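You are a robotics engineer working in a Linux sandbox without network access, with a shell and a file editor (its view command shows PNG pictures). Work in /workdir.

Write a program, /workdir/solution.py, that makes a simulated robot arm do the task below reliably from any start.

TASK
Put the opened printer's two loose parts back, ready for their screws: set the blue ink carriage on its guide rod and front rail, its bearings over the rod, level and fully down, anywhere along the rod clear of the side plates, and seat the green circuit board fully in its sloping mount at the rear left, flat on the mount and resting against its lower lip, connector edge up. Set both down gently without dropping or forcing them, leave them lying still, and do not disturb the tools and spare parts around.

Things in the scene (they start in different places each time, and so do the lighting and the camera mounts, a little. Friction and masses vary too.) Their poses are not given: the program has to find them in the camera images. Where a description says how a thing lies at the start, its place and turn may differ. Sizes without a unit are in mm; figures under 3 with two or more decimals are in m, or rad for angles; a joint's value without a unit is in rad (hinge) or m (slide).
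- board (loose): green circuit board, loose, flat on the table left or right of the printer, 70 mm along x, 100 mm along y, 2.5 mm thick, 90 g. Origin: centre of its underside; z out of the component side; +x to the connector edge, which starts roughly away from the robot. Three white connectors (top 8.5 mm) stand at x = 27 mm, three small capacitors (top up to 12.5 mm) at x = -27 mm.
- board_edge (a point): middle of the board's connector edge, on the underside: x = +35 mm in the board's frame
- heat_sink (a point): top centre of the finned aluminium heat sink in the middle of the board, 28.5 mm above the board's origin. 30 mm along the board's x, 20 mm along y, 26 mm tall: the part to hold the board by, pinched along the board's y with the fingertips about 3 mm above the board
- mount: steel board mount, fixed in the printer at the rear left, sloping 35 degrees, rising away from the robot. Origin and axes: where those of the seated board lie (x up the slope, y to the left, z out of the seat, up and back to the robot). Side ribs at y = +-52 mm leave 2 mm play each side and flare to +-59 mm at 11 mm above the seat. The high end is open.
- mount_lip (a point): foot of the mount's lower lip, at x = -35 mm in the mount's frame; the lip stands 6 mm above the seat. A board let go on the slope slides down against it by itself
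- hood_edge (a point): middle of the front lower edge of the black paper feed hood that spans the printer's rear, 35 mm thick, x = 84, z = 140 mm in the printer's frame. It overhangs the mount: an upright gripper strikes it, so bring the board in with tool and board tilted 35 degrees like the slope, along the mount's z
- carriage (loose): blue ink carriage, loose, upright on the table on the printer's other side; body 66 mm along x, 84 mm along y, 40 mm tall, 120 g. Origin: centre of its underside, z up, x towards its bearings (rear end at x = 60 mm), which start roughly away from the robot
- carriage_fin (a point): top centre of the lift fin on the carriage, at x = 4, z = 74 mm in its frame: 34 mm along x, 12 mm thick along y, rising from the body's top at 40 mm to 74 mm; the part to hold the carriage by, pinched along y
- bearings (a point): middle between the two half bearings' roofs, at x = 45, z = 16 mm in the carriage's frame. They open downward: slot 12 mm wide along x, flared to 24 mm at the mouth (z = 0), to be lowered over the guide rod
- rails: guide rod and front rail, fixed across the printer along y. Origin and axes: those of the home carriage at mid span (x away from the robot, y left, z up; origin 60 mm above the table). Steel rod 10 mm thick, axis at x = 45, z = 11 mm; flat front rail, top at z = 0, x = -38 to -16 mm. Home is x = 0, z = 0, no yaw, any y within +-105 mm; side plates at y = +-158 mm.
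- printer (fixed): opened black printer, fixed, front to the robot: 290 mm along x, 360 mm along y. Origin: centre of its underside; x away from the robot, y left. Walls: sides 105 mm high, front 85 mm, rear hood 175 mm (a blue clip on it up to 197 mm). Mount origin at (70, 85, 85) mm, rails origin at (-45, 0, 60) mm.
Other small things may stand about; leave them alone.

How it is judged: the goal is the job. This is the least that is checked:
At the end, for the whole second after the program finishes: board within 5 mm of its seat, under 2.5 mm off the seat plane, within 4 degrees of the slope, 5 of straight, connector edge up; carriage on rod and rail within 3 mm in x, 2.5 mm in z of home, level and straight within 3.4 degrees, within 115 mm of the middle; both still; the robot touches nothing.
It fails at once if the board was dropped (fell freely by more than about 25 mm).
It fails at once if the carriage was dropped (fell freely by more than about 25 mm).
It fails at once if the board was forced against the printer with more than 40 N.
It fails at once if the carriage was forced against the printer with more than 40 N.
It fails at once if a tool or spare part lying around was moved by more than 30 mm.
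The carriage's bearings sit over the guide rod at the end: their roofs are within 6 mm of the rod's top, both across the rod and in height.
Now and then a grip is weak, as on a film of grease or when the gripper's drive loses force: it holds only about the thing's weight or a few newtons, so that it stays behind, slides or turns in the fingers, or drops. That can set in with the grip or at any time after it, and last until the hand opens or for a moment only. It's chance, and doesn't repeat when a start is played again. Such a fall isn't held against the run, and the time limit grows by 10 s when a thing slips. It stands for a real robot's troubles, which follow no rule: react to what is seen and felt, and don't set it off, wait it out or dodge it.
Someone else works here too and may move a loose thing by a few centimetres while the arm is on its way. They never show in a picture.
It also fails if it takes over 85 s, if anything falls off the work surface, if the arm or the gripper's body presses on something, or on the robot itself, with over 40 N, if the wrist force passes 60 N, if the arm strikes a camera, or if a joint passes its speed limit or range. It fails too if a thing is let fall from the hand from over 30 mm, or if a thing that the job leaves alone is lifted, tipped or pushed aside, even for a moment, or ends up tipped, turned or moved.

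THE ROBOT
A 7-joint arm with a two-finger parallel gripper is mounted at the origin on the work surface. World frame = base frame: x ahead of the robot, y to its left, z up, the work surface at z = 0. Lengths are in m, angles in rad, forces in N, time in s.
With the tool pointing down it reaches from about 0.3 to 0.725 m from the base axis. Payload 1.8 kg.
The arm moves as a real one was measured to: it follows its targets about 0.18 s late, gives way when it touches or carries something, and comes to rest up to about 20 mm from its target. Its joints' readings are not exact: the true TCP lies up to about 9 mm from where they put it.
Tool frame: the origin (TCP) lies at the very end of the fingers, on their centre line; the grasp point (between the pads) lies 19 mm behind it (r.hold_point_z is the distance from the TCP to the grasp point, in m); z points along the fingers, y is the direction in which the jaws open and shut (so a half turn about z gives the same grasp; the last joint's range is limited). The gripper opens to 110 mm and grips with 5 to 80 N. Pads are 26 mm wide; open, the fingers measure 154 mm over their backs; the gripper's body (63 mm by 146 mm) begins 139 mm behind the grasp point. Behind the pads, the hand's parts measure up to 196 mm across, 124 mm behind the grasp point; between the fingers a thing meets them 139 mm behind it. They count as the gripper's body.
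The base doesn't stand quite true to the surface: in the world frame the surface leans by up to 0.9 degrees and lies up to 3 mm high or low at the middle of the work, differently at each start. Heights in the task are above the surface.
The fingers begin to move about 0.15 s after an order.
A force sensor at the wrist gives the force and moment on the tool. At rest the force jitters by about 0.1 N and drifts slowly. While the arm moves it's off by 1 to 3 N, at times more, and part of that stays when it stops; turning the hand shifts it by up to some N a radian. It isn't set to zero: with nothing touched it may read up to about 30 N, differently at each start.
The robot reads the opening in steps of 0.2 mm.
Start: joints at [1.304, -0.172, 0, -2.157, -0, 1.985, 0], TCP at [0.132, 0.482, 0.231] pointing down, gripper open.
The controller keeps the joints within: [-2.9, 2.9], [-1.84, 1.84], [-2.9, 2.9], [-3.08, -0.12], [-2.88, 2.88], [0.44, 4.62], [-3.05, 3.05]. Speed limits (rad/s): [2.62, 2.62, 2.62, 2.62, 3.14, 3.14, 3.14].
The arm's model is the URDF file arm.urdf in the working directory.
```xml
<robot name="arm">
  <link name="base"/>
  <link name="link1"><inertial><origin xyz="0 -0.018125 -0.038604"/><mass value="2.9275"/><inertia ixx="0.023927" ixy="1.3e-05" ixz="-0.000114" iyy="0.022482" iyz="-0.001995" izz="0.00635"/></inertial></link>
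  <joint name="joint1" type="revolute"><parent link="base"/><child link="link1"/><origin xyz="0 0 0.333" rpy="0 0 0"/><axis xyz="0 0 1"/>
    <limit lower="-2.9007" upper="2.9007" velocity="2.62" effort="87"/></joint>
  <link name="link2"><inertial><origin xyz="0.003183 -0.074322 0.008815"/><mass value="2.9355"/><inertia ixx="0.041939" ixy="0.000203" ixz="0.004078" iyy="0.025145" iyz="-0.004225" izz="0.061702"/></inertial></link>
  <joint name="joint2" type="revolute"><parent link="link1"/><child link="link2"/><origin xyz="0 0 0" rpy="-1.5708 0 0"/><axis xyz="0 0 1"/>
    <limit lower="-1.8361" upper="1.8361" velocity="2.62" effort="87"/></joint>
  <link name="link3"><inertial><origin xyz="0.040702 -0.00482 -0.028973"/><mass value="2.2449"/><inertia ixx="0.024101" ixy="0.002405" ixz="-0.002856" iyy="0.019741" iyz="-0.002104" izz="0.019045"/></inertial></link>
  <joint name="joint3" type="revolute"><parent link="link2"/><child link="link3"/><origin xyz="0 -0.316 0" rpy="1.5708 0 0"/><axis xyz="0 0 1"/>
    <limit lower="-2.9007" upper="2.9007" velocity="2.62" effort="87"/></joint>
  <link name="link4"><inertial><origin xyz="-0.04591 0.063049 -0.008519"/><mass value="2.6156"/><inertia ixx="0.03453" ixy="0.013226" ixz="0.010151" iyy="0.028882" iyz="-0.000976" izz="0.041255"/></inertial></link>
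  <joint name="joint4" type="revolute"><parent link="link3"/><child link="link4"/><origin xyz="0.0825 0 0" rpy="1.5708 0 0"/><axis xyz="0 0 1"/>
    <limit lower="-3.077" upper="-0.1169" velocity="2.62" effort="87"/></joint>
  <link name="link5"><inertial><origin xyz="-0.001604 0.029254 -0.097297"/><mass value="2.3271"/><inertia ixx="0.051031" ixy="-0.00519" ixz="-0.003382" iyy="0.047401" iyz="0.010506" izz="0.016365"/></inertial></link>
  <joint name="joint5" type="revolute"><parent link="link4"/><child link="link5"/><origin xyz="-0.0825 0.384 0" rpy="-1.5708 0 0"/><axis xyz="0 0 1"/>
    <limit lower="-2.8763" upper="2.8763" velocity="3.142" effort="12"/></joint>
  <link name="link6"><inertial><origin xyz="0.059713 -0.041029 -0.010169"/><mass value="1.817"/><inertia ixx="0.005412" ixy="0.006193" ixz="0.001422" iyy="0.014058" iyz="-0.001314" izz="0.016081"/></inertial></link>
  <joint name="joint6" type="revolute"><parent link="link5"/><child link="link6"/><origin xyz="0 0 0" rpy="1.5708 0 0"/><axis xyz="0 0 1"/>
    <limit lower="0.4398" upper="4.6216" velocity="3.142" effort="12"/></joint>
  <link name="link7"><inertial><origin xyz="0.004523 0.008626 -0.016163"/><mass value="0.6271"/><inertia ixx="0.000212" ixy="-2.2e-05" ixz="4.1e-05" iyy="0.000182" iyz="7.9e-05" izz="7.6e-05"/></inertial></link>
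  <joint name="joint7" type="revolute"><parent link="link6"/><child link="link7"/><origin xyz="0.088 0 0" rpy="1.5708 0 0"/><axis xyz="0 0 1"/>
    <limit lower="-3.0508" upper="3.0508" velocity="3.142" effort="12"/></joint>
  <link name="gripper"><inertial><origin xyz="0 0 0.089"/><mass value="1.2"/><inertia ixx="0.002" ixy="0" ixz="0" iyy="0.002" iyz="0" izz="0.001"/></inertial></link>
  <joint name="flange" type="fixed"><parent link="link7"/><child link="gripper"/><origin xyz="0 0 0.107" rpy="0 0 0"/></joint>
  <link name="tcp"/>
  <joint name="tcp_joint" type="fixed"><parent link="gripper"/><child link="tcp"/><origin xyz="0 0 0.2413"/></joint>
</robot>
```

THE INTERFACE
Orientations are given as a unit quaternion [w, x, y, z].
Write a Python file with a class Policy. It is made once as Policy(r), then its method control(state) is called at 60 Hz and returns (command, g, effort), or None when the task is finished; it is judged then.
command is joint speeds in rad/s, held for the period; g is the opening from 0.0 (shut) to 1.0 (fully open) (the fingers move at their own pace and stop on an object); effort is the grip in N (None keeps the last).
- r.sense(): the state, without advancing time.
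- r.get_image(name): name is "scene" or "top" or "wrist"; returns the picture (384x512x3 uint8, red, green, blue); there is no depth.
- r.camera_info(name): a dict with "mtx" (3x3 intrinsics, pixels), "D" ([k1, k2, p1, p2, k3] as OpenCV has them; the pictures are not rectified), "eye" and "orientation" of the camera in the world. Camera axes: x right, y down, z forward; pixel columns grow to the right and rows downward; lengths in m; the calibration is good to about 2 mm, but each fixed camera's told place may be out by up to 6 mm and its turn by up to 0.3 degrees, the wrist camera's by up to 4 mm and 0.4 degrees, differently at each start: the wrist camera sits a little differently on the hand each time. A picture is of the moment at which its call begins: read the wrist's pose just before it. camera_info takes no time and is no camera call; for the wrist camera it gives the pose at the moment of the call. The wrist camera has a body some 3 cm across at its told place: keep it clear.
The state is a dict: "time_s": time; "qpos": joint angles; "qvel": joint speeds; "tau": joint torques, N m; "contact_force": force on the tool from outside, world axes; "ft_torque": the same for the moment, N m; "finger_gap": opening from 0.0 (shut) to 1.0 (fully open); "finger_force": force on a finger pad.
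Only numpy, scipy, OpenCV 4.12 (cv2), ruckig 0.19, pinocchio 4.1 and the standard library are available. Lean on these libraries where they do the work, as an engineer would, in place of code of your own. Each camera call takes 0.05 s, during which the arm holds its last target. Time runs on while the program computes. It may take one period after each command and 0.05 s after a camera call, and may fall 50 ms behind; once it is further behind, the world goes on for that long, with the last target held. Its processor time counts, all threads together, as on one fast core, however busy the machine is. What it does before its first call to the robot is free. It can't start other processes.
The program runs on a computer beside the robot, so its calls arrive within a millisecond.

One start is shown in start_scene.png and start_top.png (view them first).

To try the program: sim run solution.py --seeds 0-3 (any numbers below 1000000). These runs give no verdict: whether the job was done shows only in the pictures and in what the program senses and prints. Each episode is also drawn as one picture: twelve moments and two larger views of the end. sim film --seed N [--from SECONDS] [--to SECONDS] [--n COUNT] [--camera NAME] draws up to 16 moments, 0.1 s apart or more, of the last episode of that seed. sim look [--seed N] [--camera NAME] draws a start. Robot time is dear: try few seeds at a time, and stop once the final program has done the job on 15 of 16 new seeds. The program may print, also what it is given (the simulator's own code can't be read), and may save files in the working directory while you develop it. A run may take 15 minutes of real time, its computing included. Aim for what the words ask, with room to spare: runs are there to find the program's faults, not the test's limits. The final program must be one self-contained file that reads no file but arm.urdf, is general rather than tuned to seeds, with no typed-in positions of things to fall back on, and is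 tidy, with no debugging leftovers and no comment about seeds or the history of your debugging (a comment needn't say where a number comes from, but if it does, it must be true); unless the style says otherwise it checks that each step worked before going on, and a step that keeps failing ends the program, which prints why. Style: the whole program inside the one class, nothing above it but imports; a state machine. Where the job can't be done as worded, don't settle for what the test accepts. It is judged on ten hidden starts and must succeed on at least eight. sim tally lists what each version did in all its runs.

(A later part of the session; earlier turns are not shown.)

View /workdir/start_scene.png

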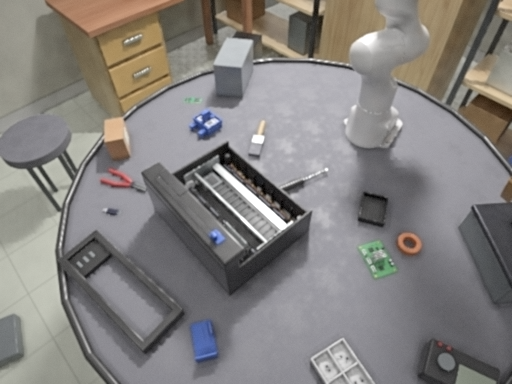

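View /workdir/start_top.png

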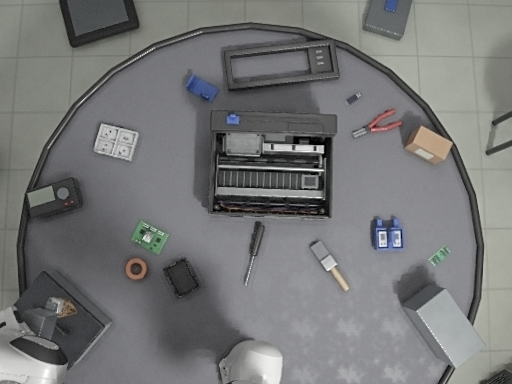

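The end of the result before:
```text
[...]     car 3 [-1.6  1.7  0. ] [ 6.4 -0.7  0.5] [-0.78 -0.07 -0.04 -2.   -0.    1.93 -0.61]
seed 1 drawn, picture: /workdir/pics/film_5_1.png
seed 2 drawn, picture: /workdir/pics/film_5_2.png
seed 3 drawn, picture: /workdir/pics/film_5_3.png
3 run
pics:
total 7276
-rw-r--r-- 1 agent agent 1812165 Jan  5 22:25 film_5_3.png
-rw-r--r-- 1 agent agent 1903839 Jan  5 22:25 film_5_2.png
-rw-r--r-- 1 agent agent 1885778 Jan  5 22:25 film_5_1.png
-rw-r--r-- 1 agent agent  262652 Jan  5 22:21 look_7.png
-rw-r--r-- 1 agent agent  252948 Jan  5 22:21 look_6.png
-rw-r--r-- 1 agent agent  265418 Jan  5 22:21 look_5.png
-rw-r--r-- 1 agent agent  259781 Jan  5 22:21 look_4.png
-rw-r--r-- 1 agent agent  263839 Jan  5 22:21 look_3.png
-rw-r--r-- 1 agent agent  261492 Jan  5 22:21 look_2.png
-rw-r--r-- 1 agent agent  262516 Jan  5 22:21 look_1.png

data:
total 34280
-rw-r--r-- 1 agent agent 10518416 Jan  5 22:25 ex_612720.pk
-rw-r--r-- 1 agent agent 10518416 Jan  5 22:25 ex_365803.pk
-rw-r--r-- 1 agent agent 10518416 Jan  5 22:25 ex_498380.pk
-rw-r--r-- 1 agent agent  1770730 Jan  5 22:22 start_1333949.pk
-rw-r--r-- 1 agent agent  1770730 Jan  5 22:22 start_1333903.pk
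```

```bash
cd /workdir; mv data/ex_498380.pk data/e1.pk; mv data/ex_612720.pk data/e2.pk; mv data/ex_365803.pk data/e3.pk; cat > dev/u.py <<'E'
import pickle,cv2,numpy as np
np.set_printoptions(precision=3,suppress=True,linewidth=170)
def load(n): return pickle.load(open(f'/workdir/data/{n}.pk','rb'))
def sheet(ims,c,f='/tmp/a.png',s=1):
    ims=[cv2.resize(i,None,fx=s,fy=s,interpolation=cv2.INTER_CUBIC) for i in ims]
    ims=[i if i.ndim==3 else np.dstack([i]*3) for i in ims]
    while len(ims)%c: ims.append(ims[0]*0)
    cv2.imwrite(f,np.vstack([np.hstack(ims[i:i+c]) for i in range(0,len(ims),c)])[...,::-1])
E
cd dev; python3 -c "
from u import *
V=[{v['tag']:v for v in load(f'e{i}')[1]} for i in (1,2,3)]
sheet([v['printer%d'%i]['im'] for v in V for i in range(4)],4)
sheet([v[k]['im'] for v in V for k in ('board1','board2','car1','car2')],4,'/tmp/b.png')
"
```

View /tmp/a.png

View /tmp/b.png

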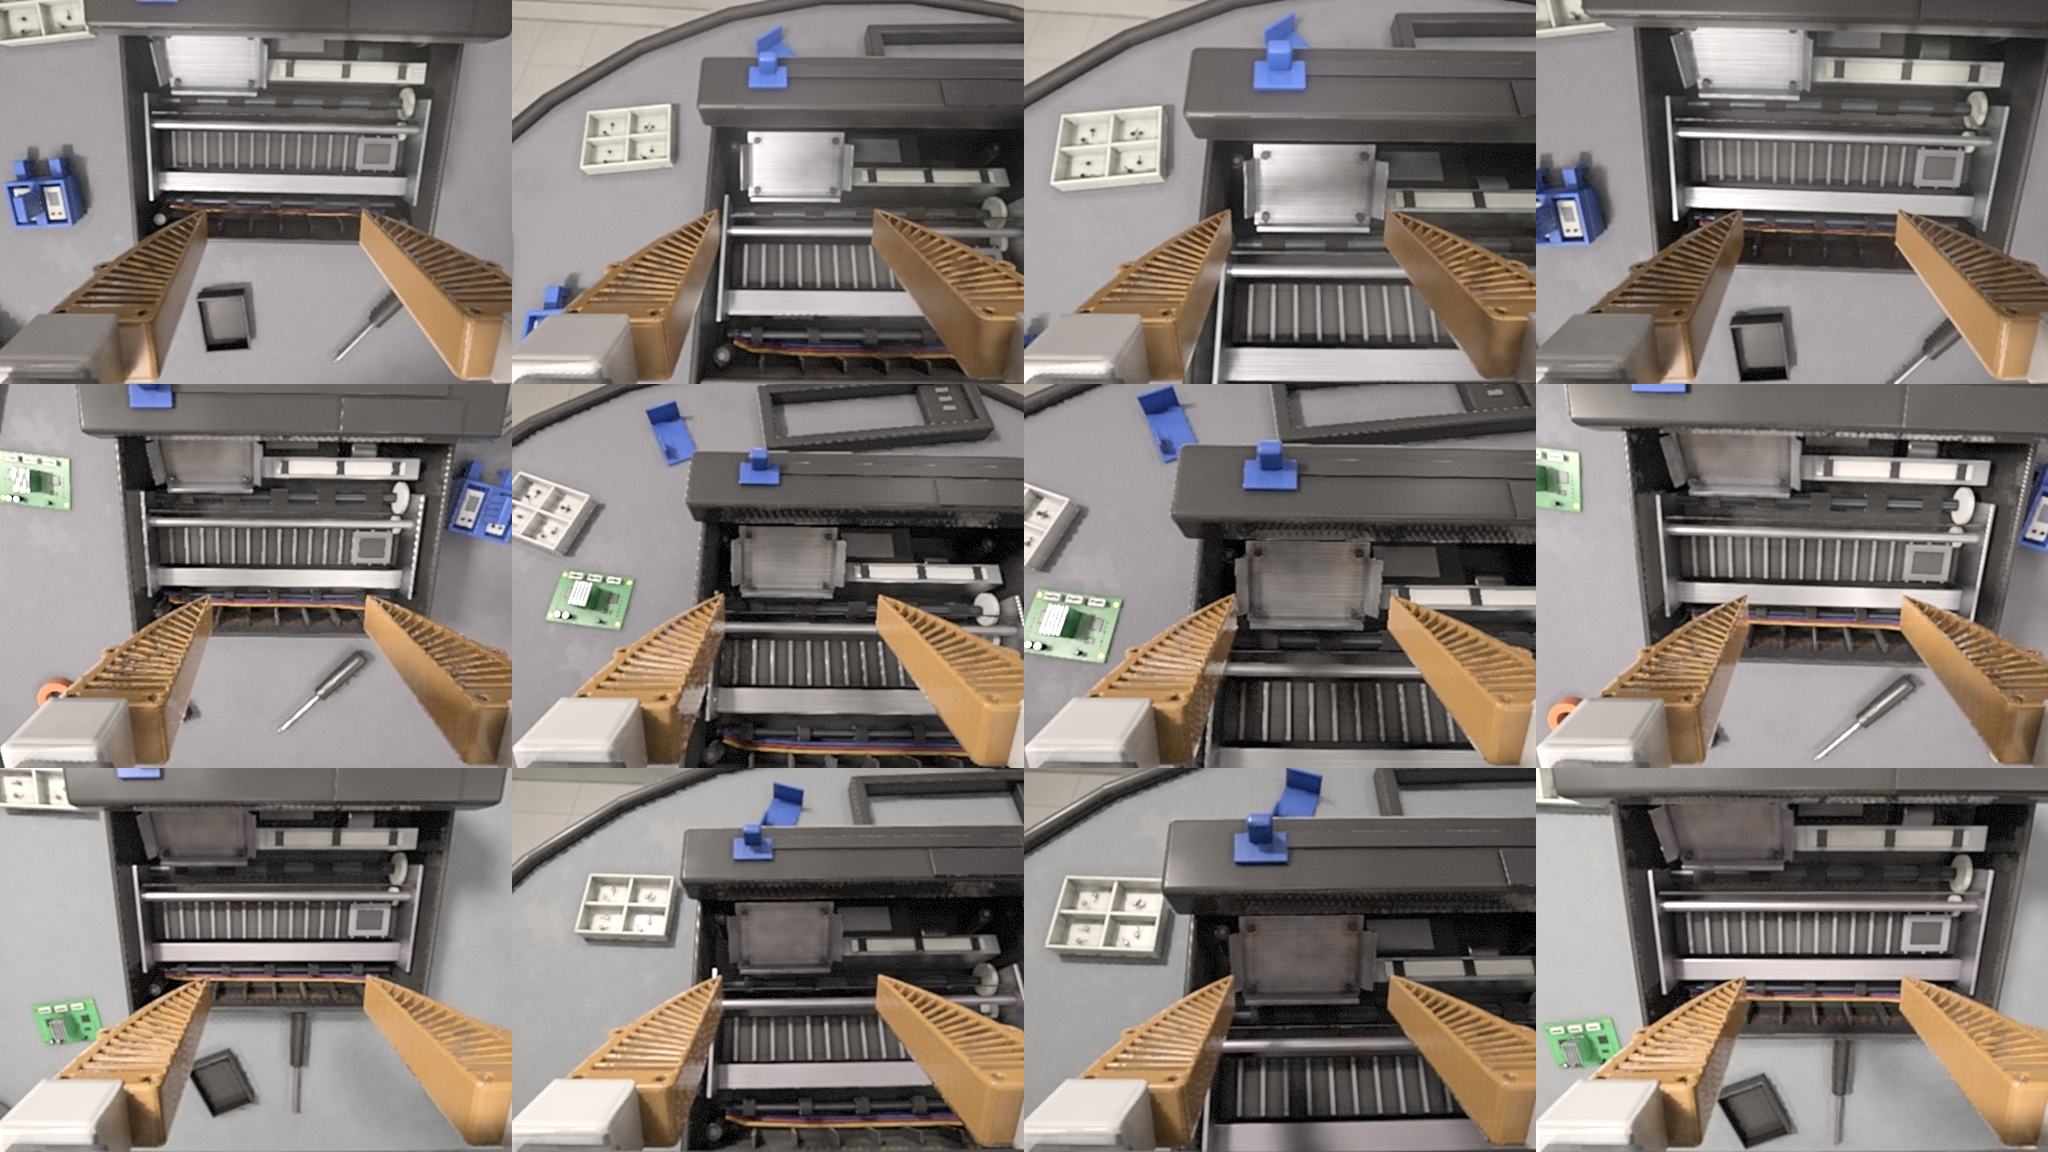

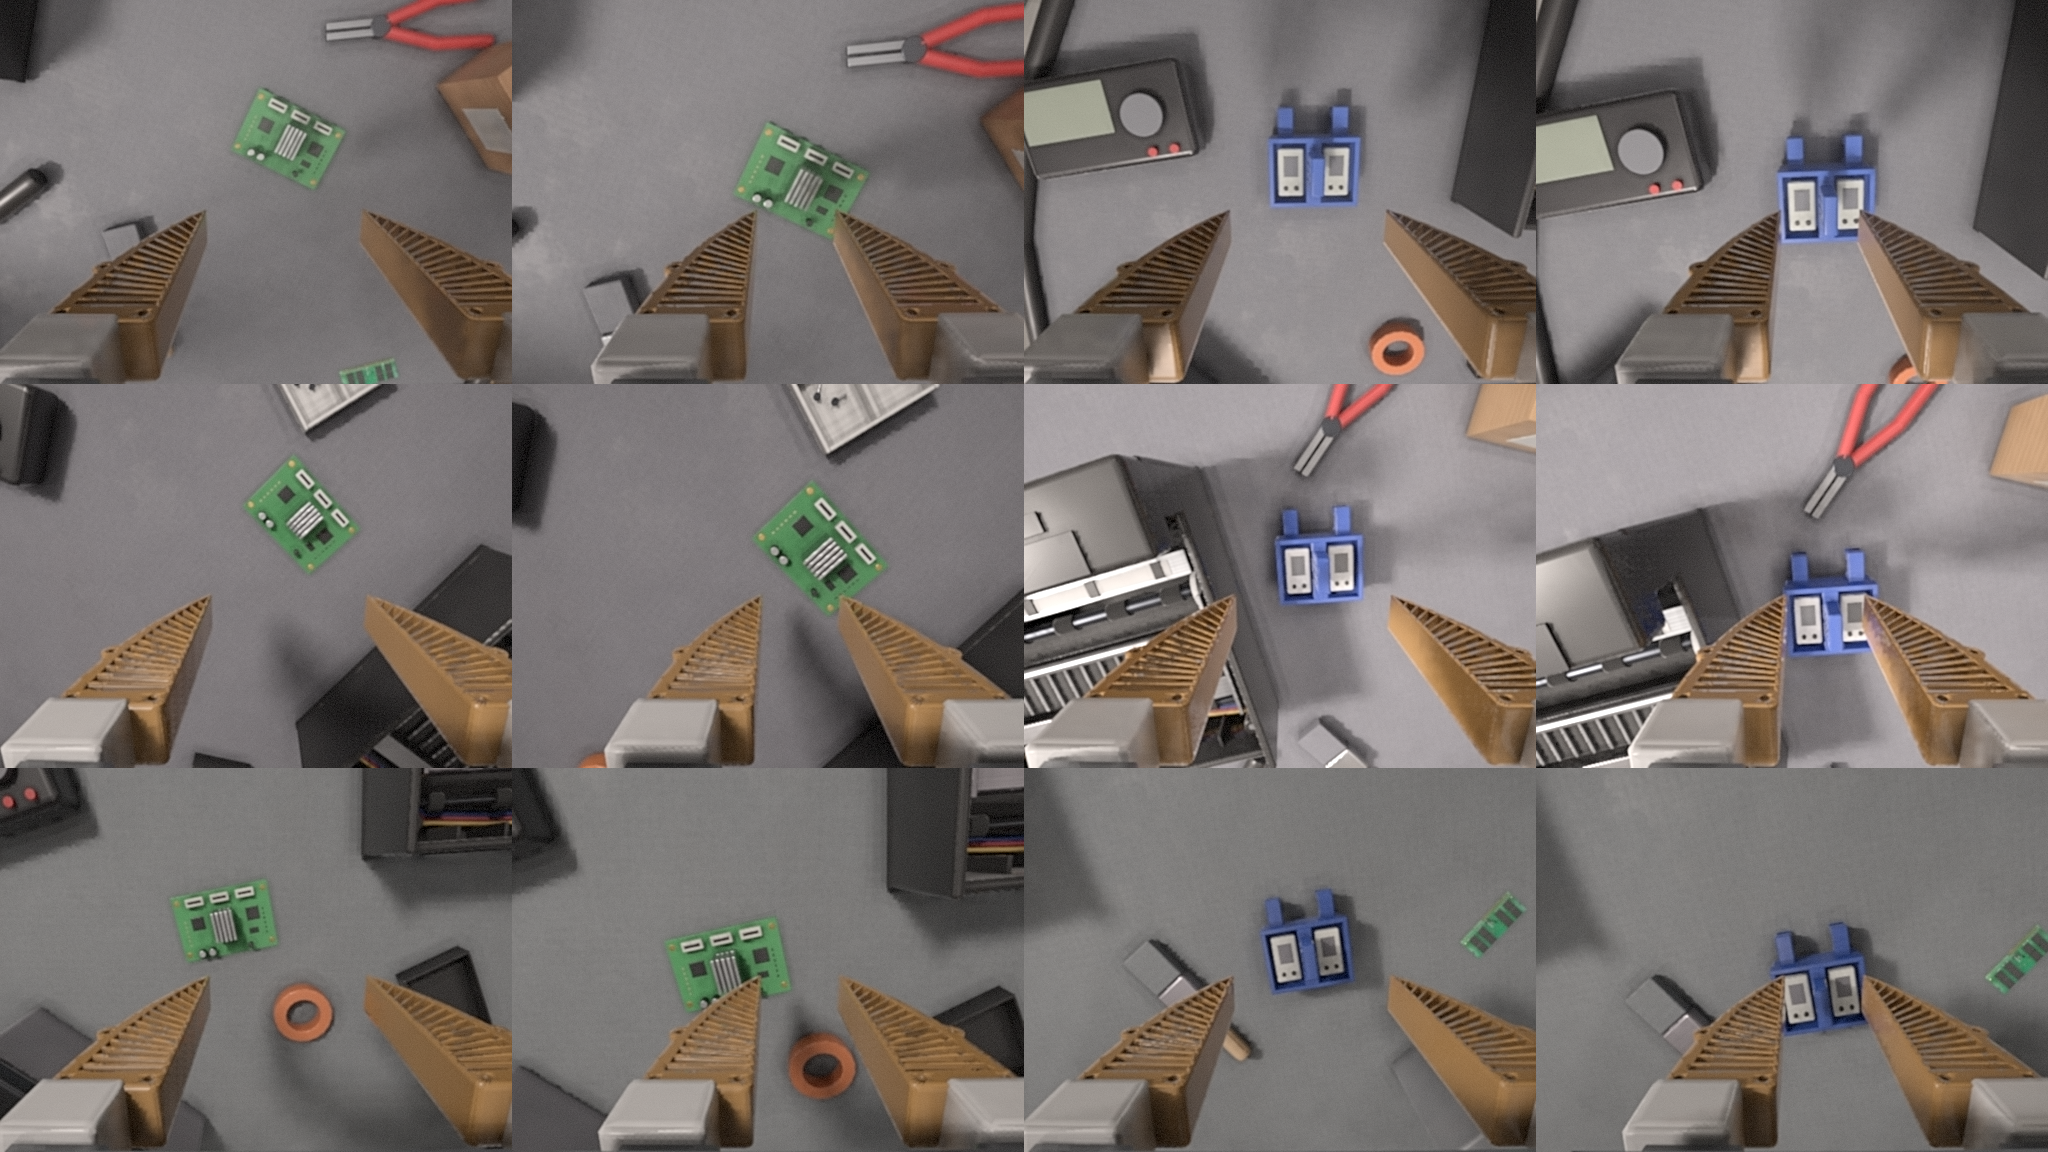

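```bash
cd /workdir/dev; cat >> u.py <<'E'
def plot(t,rows,f='/tmp/a.png',W=1800,H=170):
    out=[];cols=[(200,0,0),(0,140,0),(0,0,220),(0,0,0),(200,0,200)]
    for name,ys in rows:
        im=np.full((H,W,3),255,np.uint8);lo=min(np.min(y) for y in ys);hi=max(np.max(y) for y in ys)+1e-9
        X=lambda t:(t-T0)/(T1-T0)*(W-1);T0,T1=t[0],t[-1];Y=lambda y:H-5-(y-lo)/(hi-lo)*(H-10)
        for k in range(int(T0)+1,int(T1)+1):
            cv2.line(im,(int(X(k)),0),(int(X(k)),H),(225,)*3);cv2.putText(im,str(k),(int(X(k)),H-2),0,.35,(0,0,0))
        cv2.line(im,(0,int(np.clip(Y(0),-9,H+9))),(W,int(np.clip(Y(0),-9,H+9))),(150,)*3)
        for y,c in zip(ys,cols):cv2.polylines(im,[np.c_[X(t),Y(y)].astype(np.int32)],False,c)
        cv2.putText(im,f'{name} [{lo:.4g},{hi:.4g}]',(3,14),0,.5,(0,0,0));im[-1]=0;out.append(im)
    cv2.imwrite(f,np.vstack(out)[...,::-1])
E
python3 -c "
from u import *
o,V,L=load('e1')
t=np.array([l[0]['time_s'] for l in L]);q=np.array([l[0]['qpos'] for l in L]);qc=np.array([l[2] for l in L]);qv=np.array([l[0]['qvel'] for l in L])
rows=[]
for j in range(7):
    best=min((np.std(np.interp(t-d,t,qc[:,j])-q[:,j]),d) for d in np.arange(.1,.3,.005));print(j,best)
    e=np.interp(t-.18,t,qc[:,j])-q[:,j]
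    rows.append((f'j{j+1}',[e*1e3,np.clip(qv[:,j]*50,-10,10)]))
plot(t,rows)
V=[{v['tag']:v for v in load(f'e{i}')[1]} for i in (1,2,3)]
sheet([V[0]['printer2']['im'][110:260,190:390],V[1]['printer2']['im'][120:270,190:390],V[0]['car1']['im'][90:240,190:390],V[1]['board2']['im'][90:240,200:400]],2,'/tmp/b.png',4.5)
"
```

View /tmp/a.png

View /tmp/b.png

```text
0 (np.float64(0.011344784960199378), np.float64(0.18500000000000008))
1 (np.float64(0.01276358819282367), np.float64(0.29500000000000015))
2 (np.float64(0.011367641080851842), np.float64(0.2550000000000001))
3 (np.float64(0.018144092427857448), np.float64(0.27000000000000013))
4 (np.float64(0.013392575609033988), np.float64(0.2100000000000001))
5 (np.float64(0.01887089654353027), np.float64(0.2200000000000001))
6 (np.float64(0.013094353602363521), np.float64(0.2200000000000001))
```

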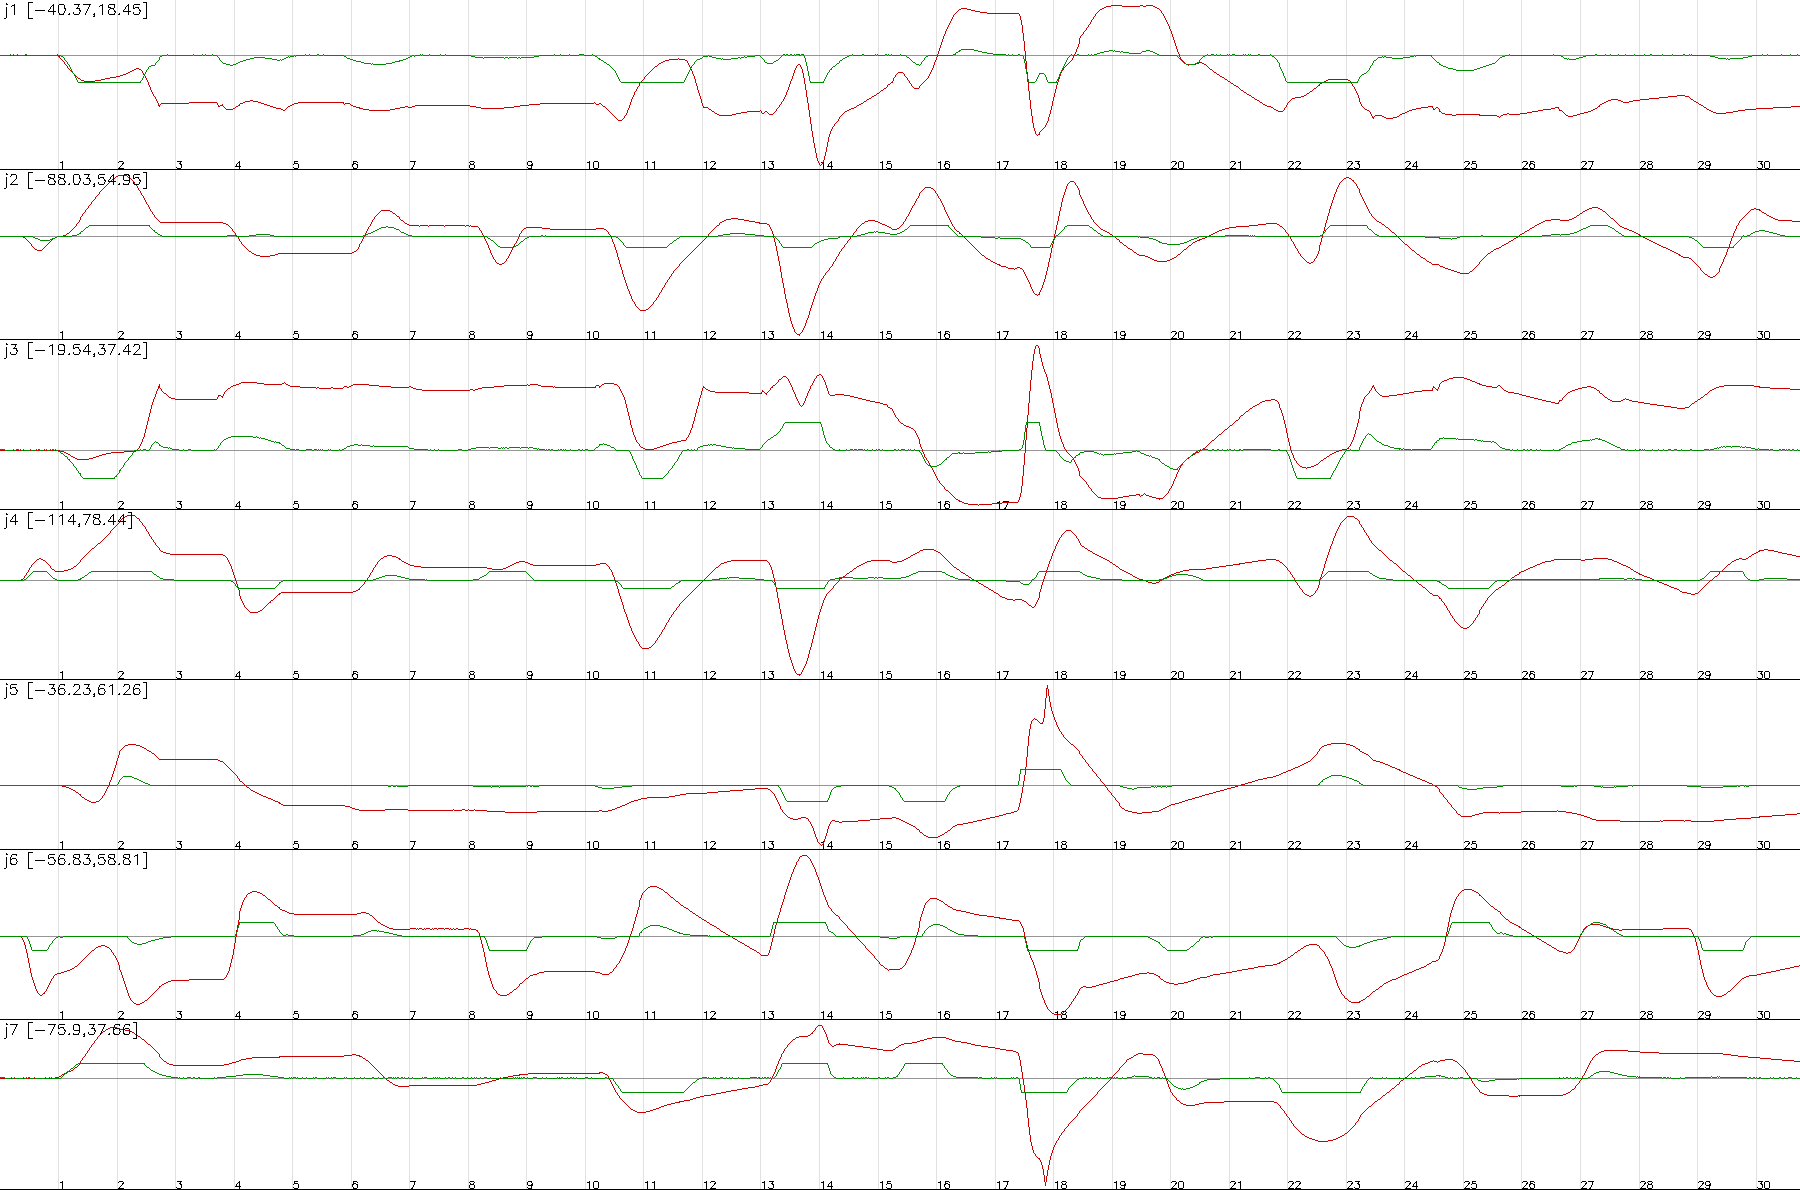

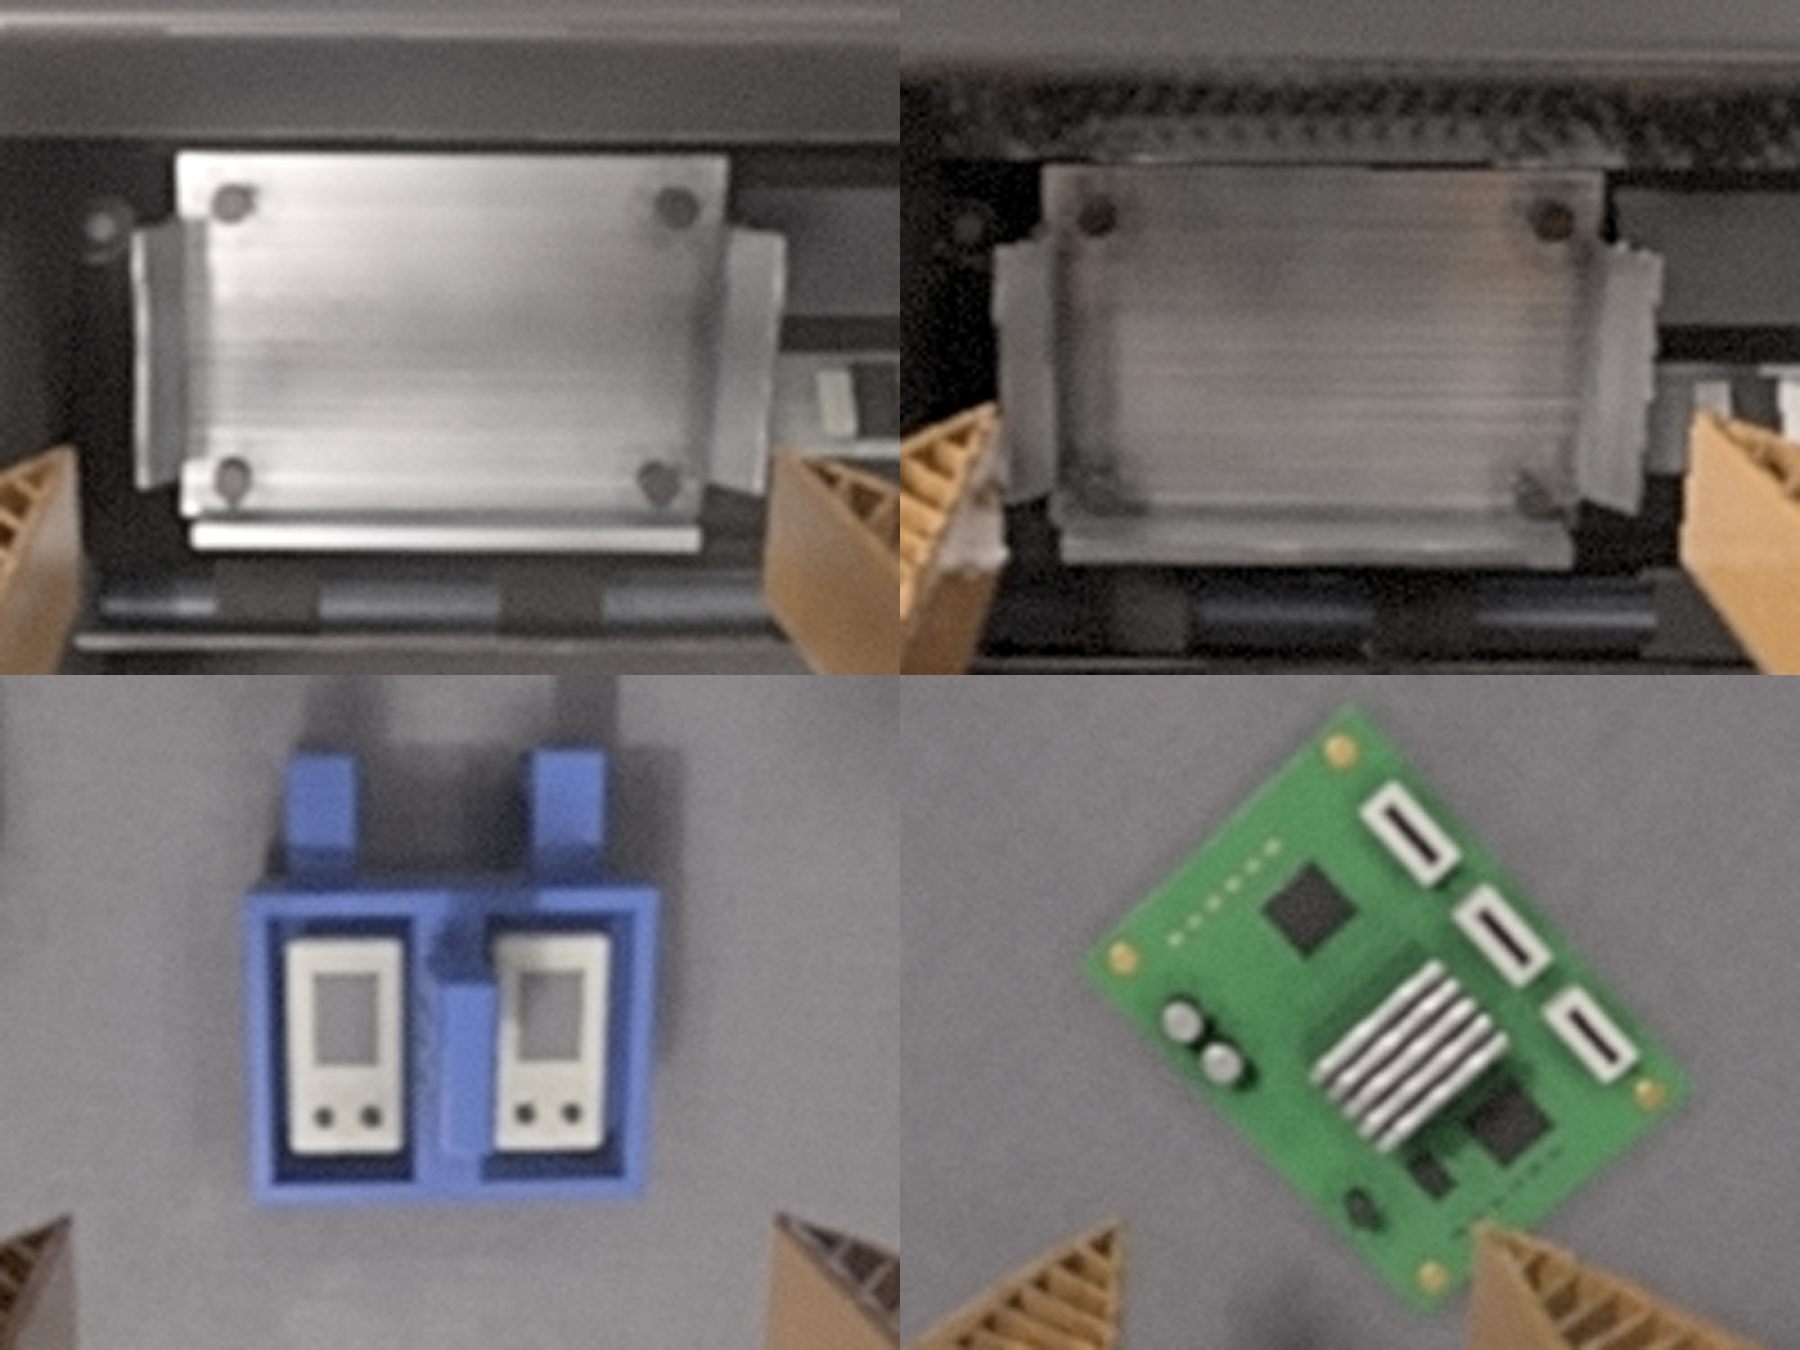

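```bash
cd /workdir/dev; cat > id.py <<'E'
from u import *
import pinocchio as pin
from scipy.signal import savgol_filter as sg, lfilter
m=pin.buildModelFromUrdf('../arm.urdf');d=m.createData();f=m.getFrameId('tcp')
D=[]
for n in('e1','e2','e3'):
    o,V,L=load(n);L=L[2:]
    t0=np.array([l[0]['time_s'] for l in L]);t=np.arange(t0[0],t0[-1],1/60)
    I=lambda a:np.array([np.interp(t,t0,c) for c in np.array(a).T]).T
    q=I([l[0]['qpos'] for l in L]);qc=I([l[2] for l in L]);tau=I([l[0]['tau'] for l in L])
    v=sg(q,9,3,deriv=1,delta=1/60,axis=0);a=sg(q,11,3,deriv=2,delta=1/60,axis=0)
    G=np.array([pin.computeGeneralizedGravity(m,d,x).copy() for x in q]);dyn=np.array([pin.rnea(m,d,*x).copy() for x in zip(q,v,a)])-G
    J=np.array([pin.computeFrameJacobian(m,d,x,m.getFrameId('gripper'),pin.LOCAL_WORLD_ALIGNED).copy() for x in q])
    D.append((t,q,qc,tau-G,v,a,dyn,J))
if __name__=='__main__':
  t,q,qc,tau,v,a,dyn,J=D[0]
  print(np.std(np.diff(q[300:330],axis=0),0)*1e3)
  plot(t,[(f'j{j}',[tau[:,j],dyn[:,j],np.clip(v[:,j]*20,-1,1)]) for j in range(7)])
  for dl in(0,.02,.04,.06,.08,.1):
   for tc in (1e-3,.03,.06,.09):
    A=[];b=[]
    for t,q,qc,tau,v,a,dyn,J in D:
        al=np.exp(-1/60/tc);qf=lfilter([1-al],[1,-al],qc-qc[0],axis=0)+qc[0]
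        e=np.array([np.interp(t-dl,t,c) for c in qf.T]).T-q
        cols=[e*np.eye(7)[j] for j in range(7)]+[-v*np.eye(7)[j] for j in range(7)]
        for x in(e,-v):
            for s in(slice(0,3),slice(3,6)):cols.append(np.einsum('nij,nik,nk->nj',J[:,s],J[:,s],x))
        A.append(np.stack([c.ravel() for c in cols],1));b.append(tau.ravel())
    A=np.vstack(A);b=np.hstack(b);x=np.linalg.lstsq(A,b)[0];print(dl,tc,np.std(A@x-b).round(3),x.round(1))
E
python3 id.py
```

View /tmp/a.png

```text
[0.016 0.015 0.021 0.019 0.014 0.019 0.016]
0 0.001 0.583 [ 33.   21.7  34.3  14.   18.9  12.4   5.1   6.    4.6   6.2   3.3   2.9   1.6   0.8 220.   11.2  36.5   2.5]
0 0.03 0.512 [ 36.8  23.9  37.5  16.9  22.9  15.5   6.3   6.3   5.2   6.3   3.9   3.2   2.    1.  262.   12.7  38.7   2.6]
0 0.06 0.425 [ 40.5  27.1  40.3  20.9  27.4  19.2   7.8   6.    6.    5.9   4.6   3.3   2.1   1.1 316.7  13.7  38.9   2.3]
0 0.09 0.362 [ 42.7  31.1  41.5  24.5  30.4  21.8   9.    5.2   6.5   5.    4.9   2.9   1.9   1.  357.2  13.6  34.6   1.9]
0.02 0.001 0.515 [ 36.7  23.6  37.4  16.7  22.7  15.4   6.2   6.3   5.2   6.4   3.9   3.3   2.    1.  260.7  12.7  39.1   2.6]
0.02 0.03 0.435 [ 40.2  25.8  40.1  20.   27.   18.8   7.6   6.4   5.8   6.3   4.6   3.5   2.2   1.1 310.4  13.7  40.9   2.5]
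0.02 0.06 0.346 [ 43.1  29.1  42.1  24.   31.1  22.3   9.1   5.7   6.5   5.6   5.1   3.3   2.2   1.1 369.9  14.1  39.4   2.1]
0.02 0.09 0.296 [ 44.5  33.3  42.6  27.3  33.3  24.4  10.1   4.6   6.9   4.4   5.2   2.6   1.8   1.  406.1  13.6  32.6   1.6]
0.04 0.001 0.436 [ 40.1  25.4  40.1  19.8  27.   18.8   7.6   6.5   5.8   6.4   4.6   3.6   2.3   1.1 309.5  13.7  41.5   2.5]
0.04 0.03 0.351 [ 43.   27.6  42.1  23.2  31.   22.1   9.    6.2   6.4   6.    5.2   3.6   2.4   1.2 365.7  14.3  42.3   2.2]
0.04 0.06 0.273 [ 44.8  30.9  43.3  26.6  33.9  24.9  10.2   5.2   6.9   4.9   5.4   3.    2.1   1.1 425.4  14.3  38.4   1.8]
0.04 0.09 0.253 [ 45.6  35.4  43.1  29.2  35.3  26.4  10.9   3.8   7.1   3.6   5.2   2.2   1.5   0.9 451.7  13.4  28.8   1.3]
0.06 0.001 0.351 [ 43.   27.2  42.2  23.   31.1  22.1   9.    6.3   6.4   6.1   5.2   3.7   2.5   1.3 365.7  14.3  43.2   2.3]
0.06 0.03 0.273 [ 44.9  29.4  43.4  26.   34.   24.8  10.1   5.7   6.9   5.4   5.6   3.4   2.3   1.2 425.   14.5  42.3   2. ]
0.06 0.06 0.231 [ 45.9  32.8  43.7  28.3  35.5  26.6  10.7   4.4   7.2   4.    5.4   2.5   1.7   1.  477.8  14.3  35.2   1.5]
0.06 0.09 0.252 [ 46.2  37.2  43.   29.9  36.4  27.6  11.3   2.9   7.2   2.6   4.9   1.6   1.    0.7 489.3  13.   22.8   1. ]
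0.08 0.001 0.271 [ 45.   29.   43.5  25.9  34.1  24.9  10.2   5.8   6.9   5.6   5.6   3.5   2.4   1.3 426.1  14.5  43.4   2. ]
0.08 0.03 0.227 [ 46.   31.2  43.9  27.8  35.5  26.6  10.6   4.9   7.3   4.5   5.6   2.9   2.    1.1 481.9  14.6  39.9   1.7]
0.08 0.06 0.244 [ 46.2  34.4  43.4  28.4  35.9  27.5  10.7   3.4   7.3   3.    5.1   1.9   1.3   0.8 520.6  14.3  29.4   1.2]
0.08 0.09 0.291 [ 46.3  38.6  42.5  29.4  36.9  28.3  11.4   1.9   6.9   1.6   4.3   0.9   0.5   0.5 514.9  12.5  15.1   0.6]
0.1 0.001 0.227 [ 46.1  30.8  44.   27.7  35.5  26.7  10.6   5.1   7.3   4.7   5.7   3.    2.1   1.1 484.2  14.7  41.3   1.7]
0.1 0.03 0.245 [ 46.3  33.   43.7  28.   35.5  27.3  10.4   4.    7.5   3.5   5.3   2.2   1.5   0.9 529.   14.9  34.8   1.4]
0.1 0.06 0.301 [ 46.1  35.7  42.7  27.2  35.6  27.7  10.3   2.4   7.2   1.9   4.5   1.1   0.8   0.6 549.4  14.2  21.4   0.8]
0.1 0.09 0.348 [ 46.1  39.3  41.6  28.   37.   28.6  11.4   0.8   6.5   0.5   3.6   0.2   0.    0.3 527.4  11.8   6.2   0.3]
```

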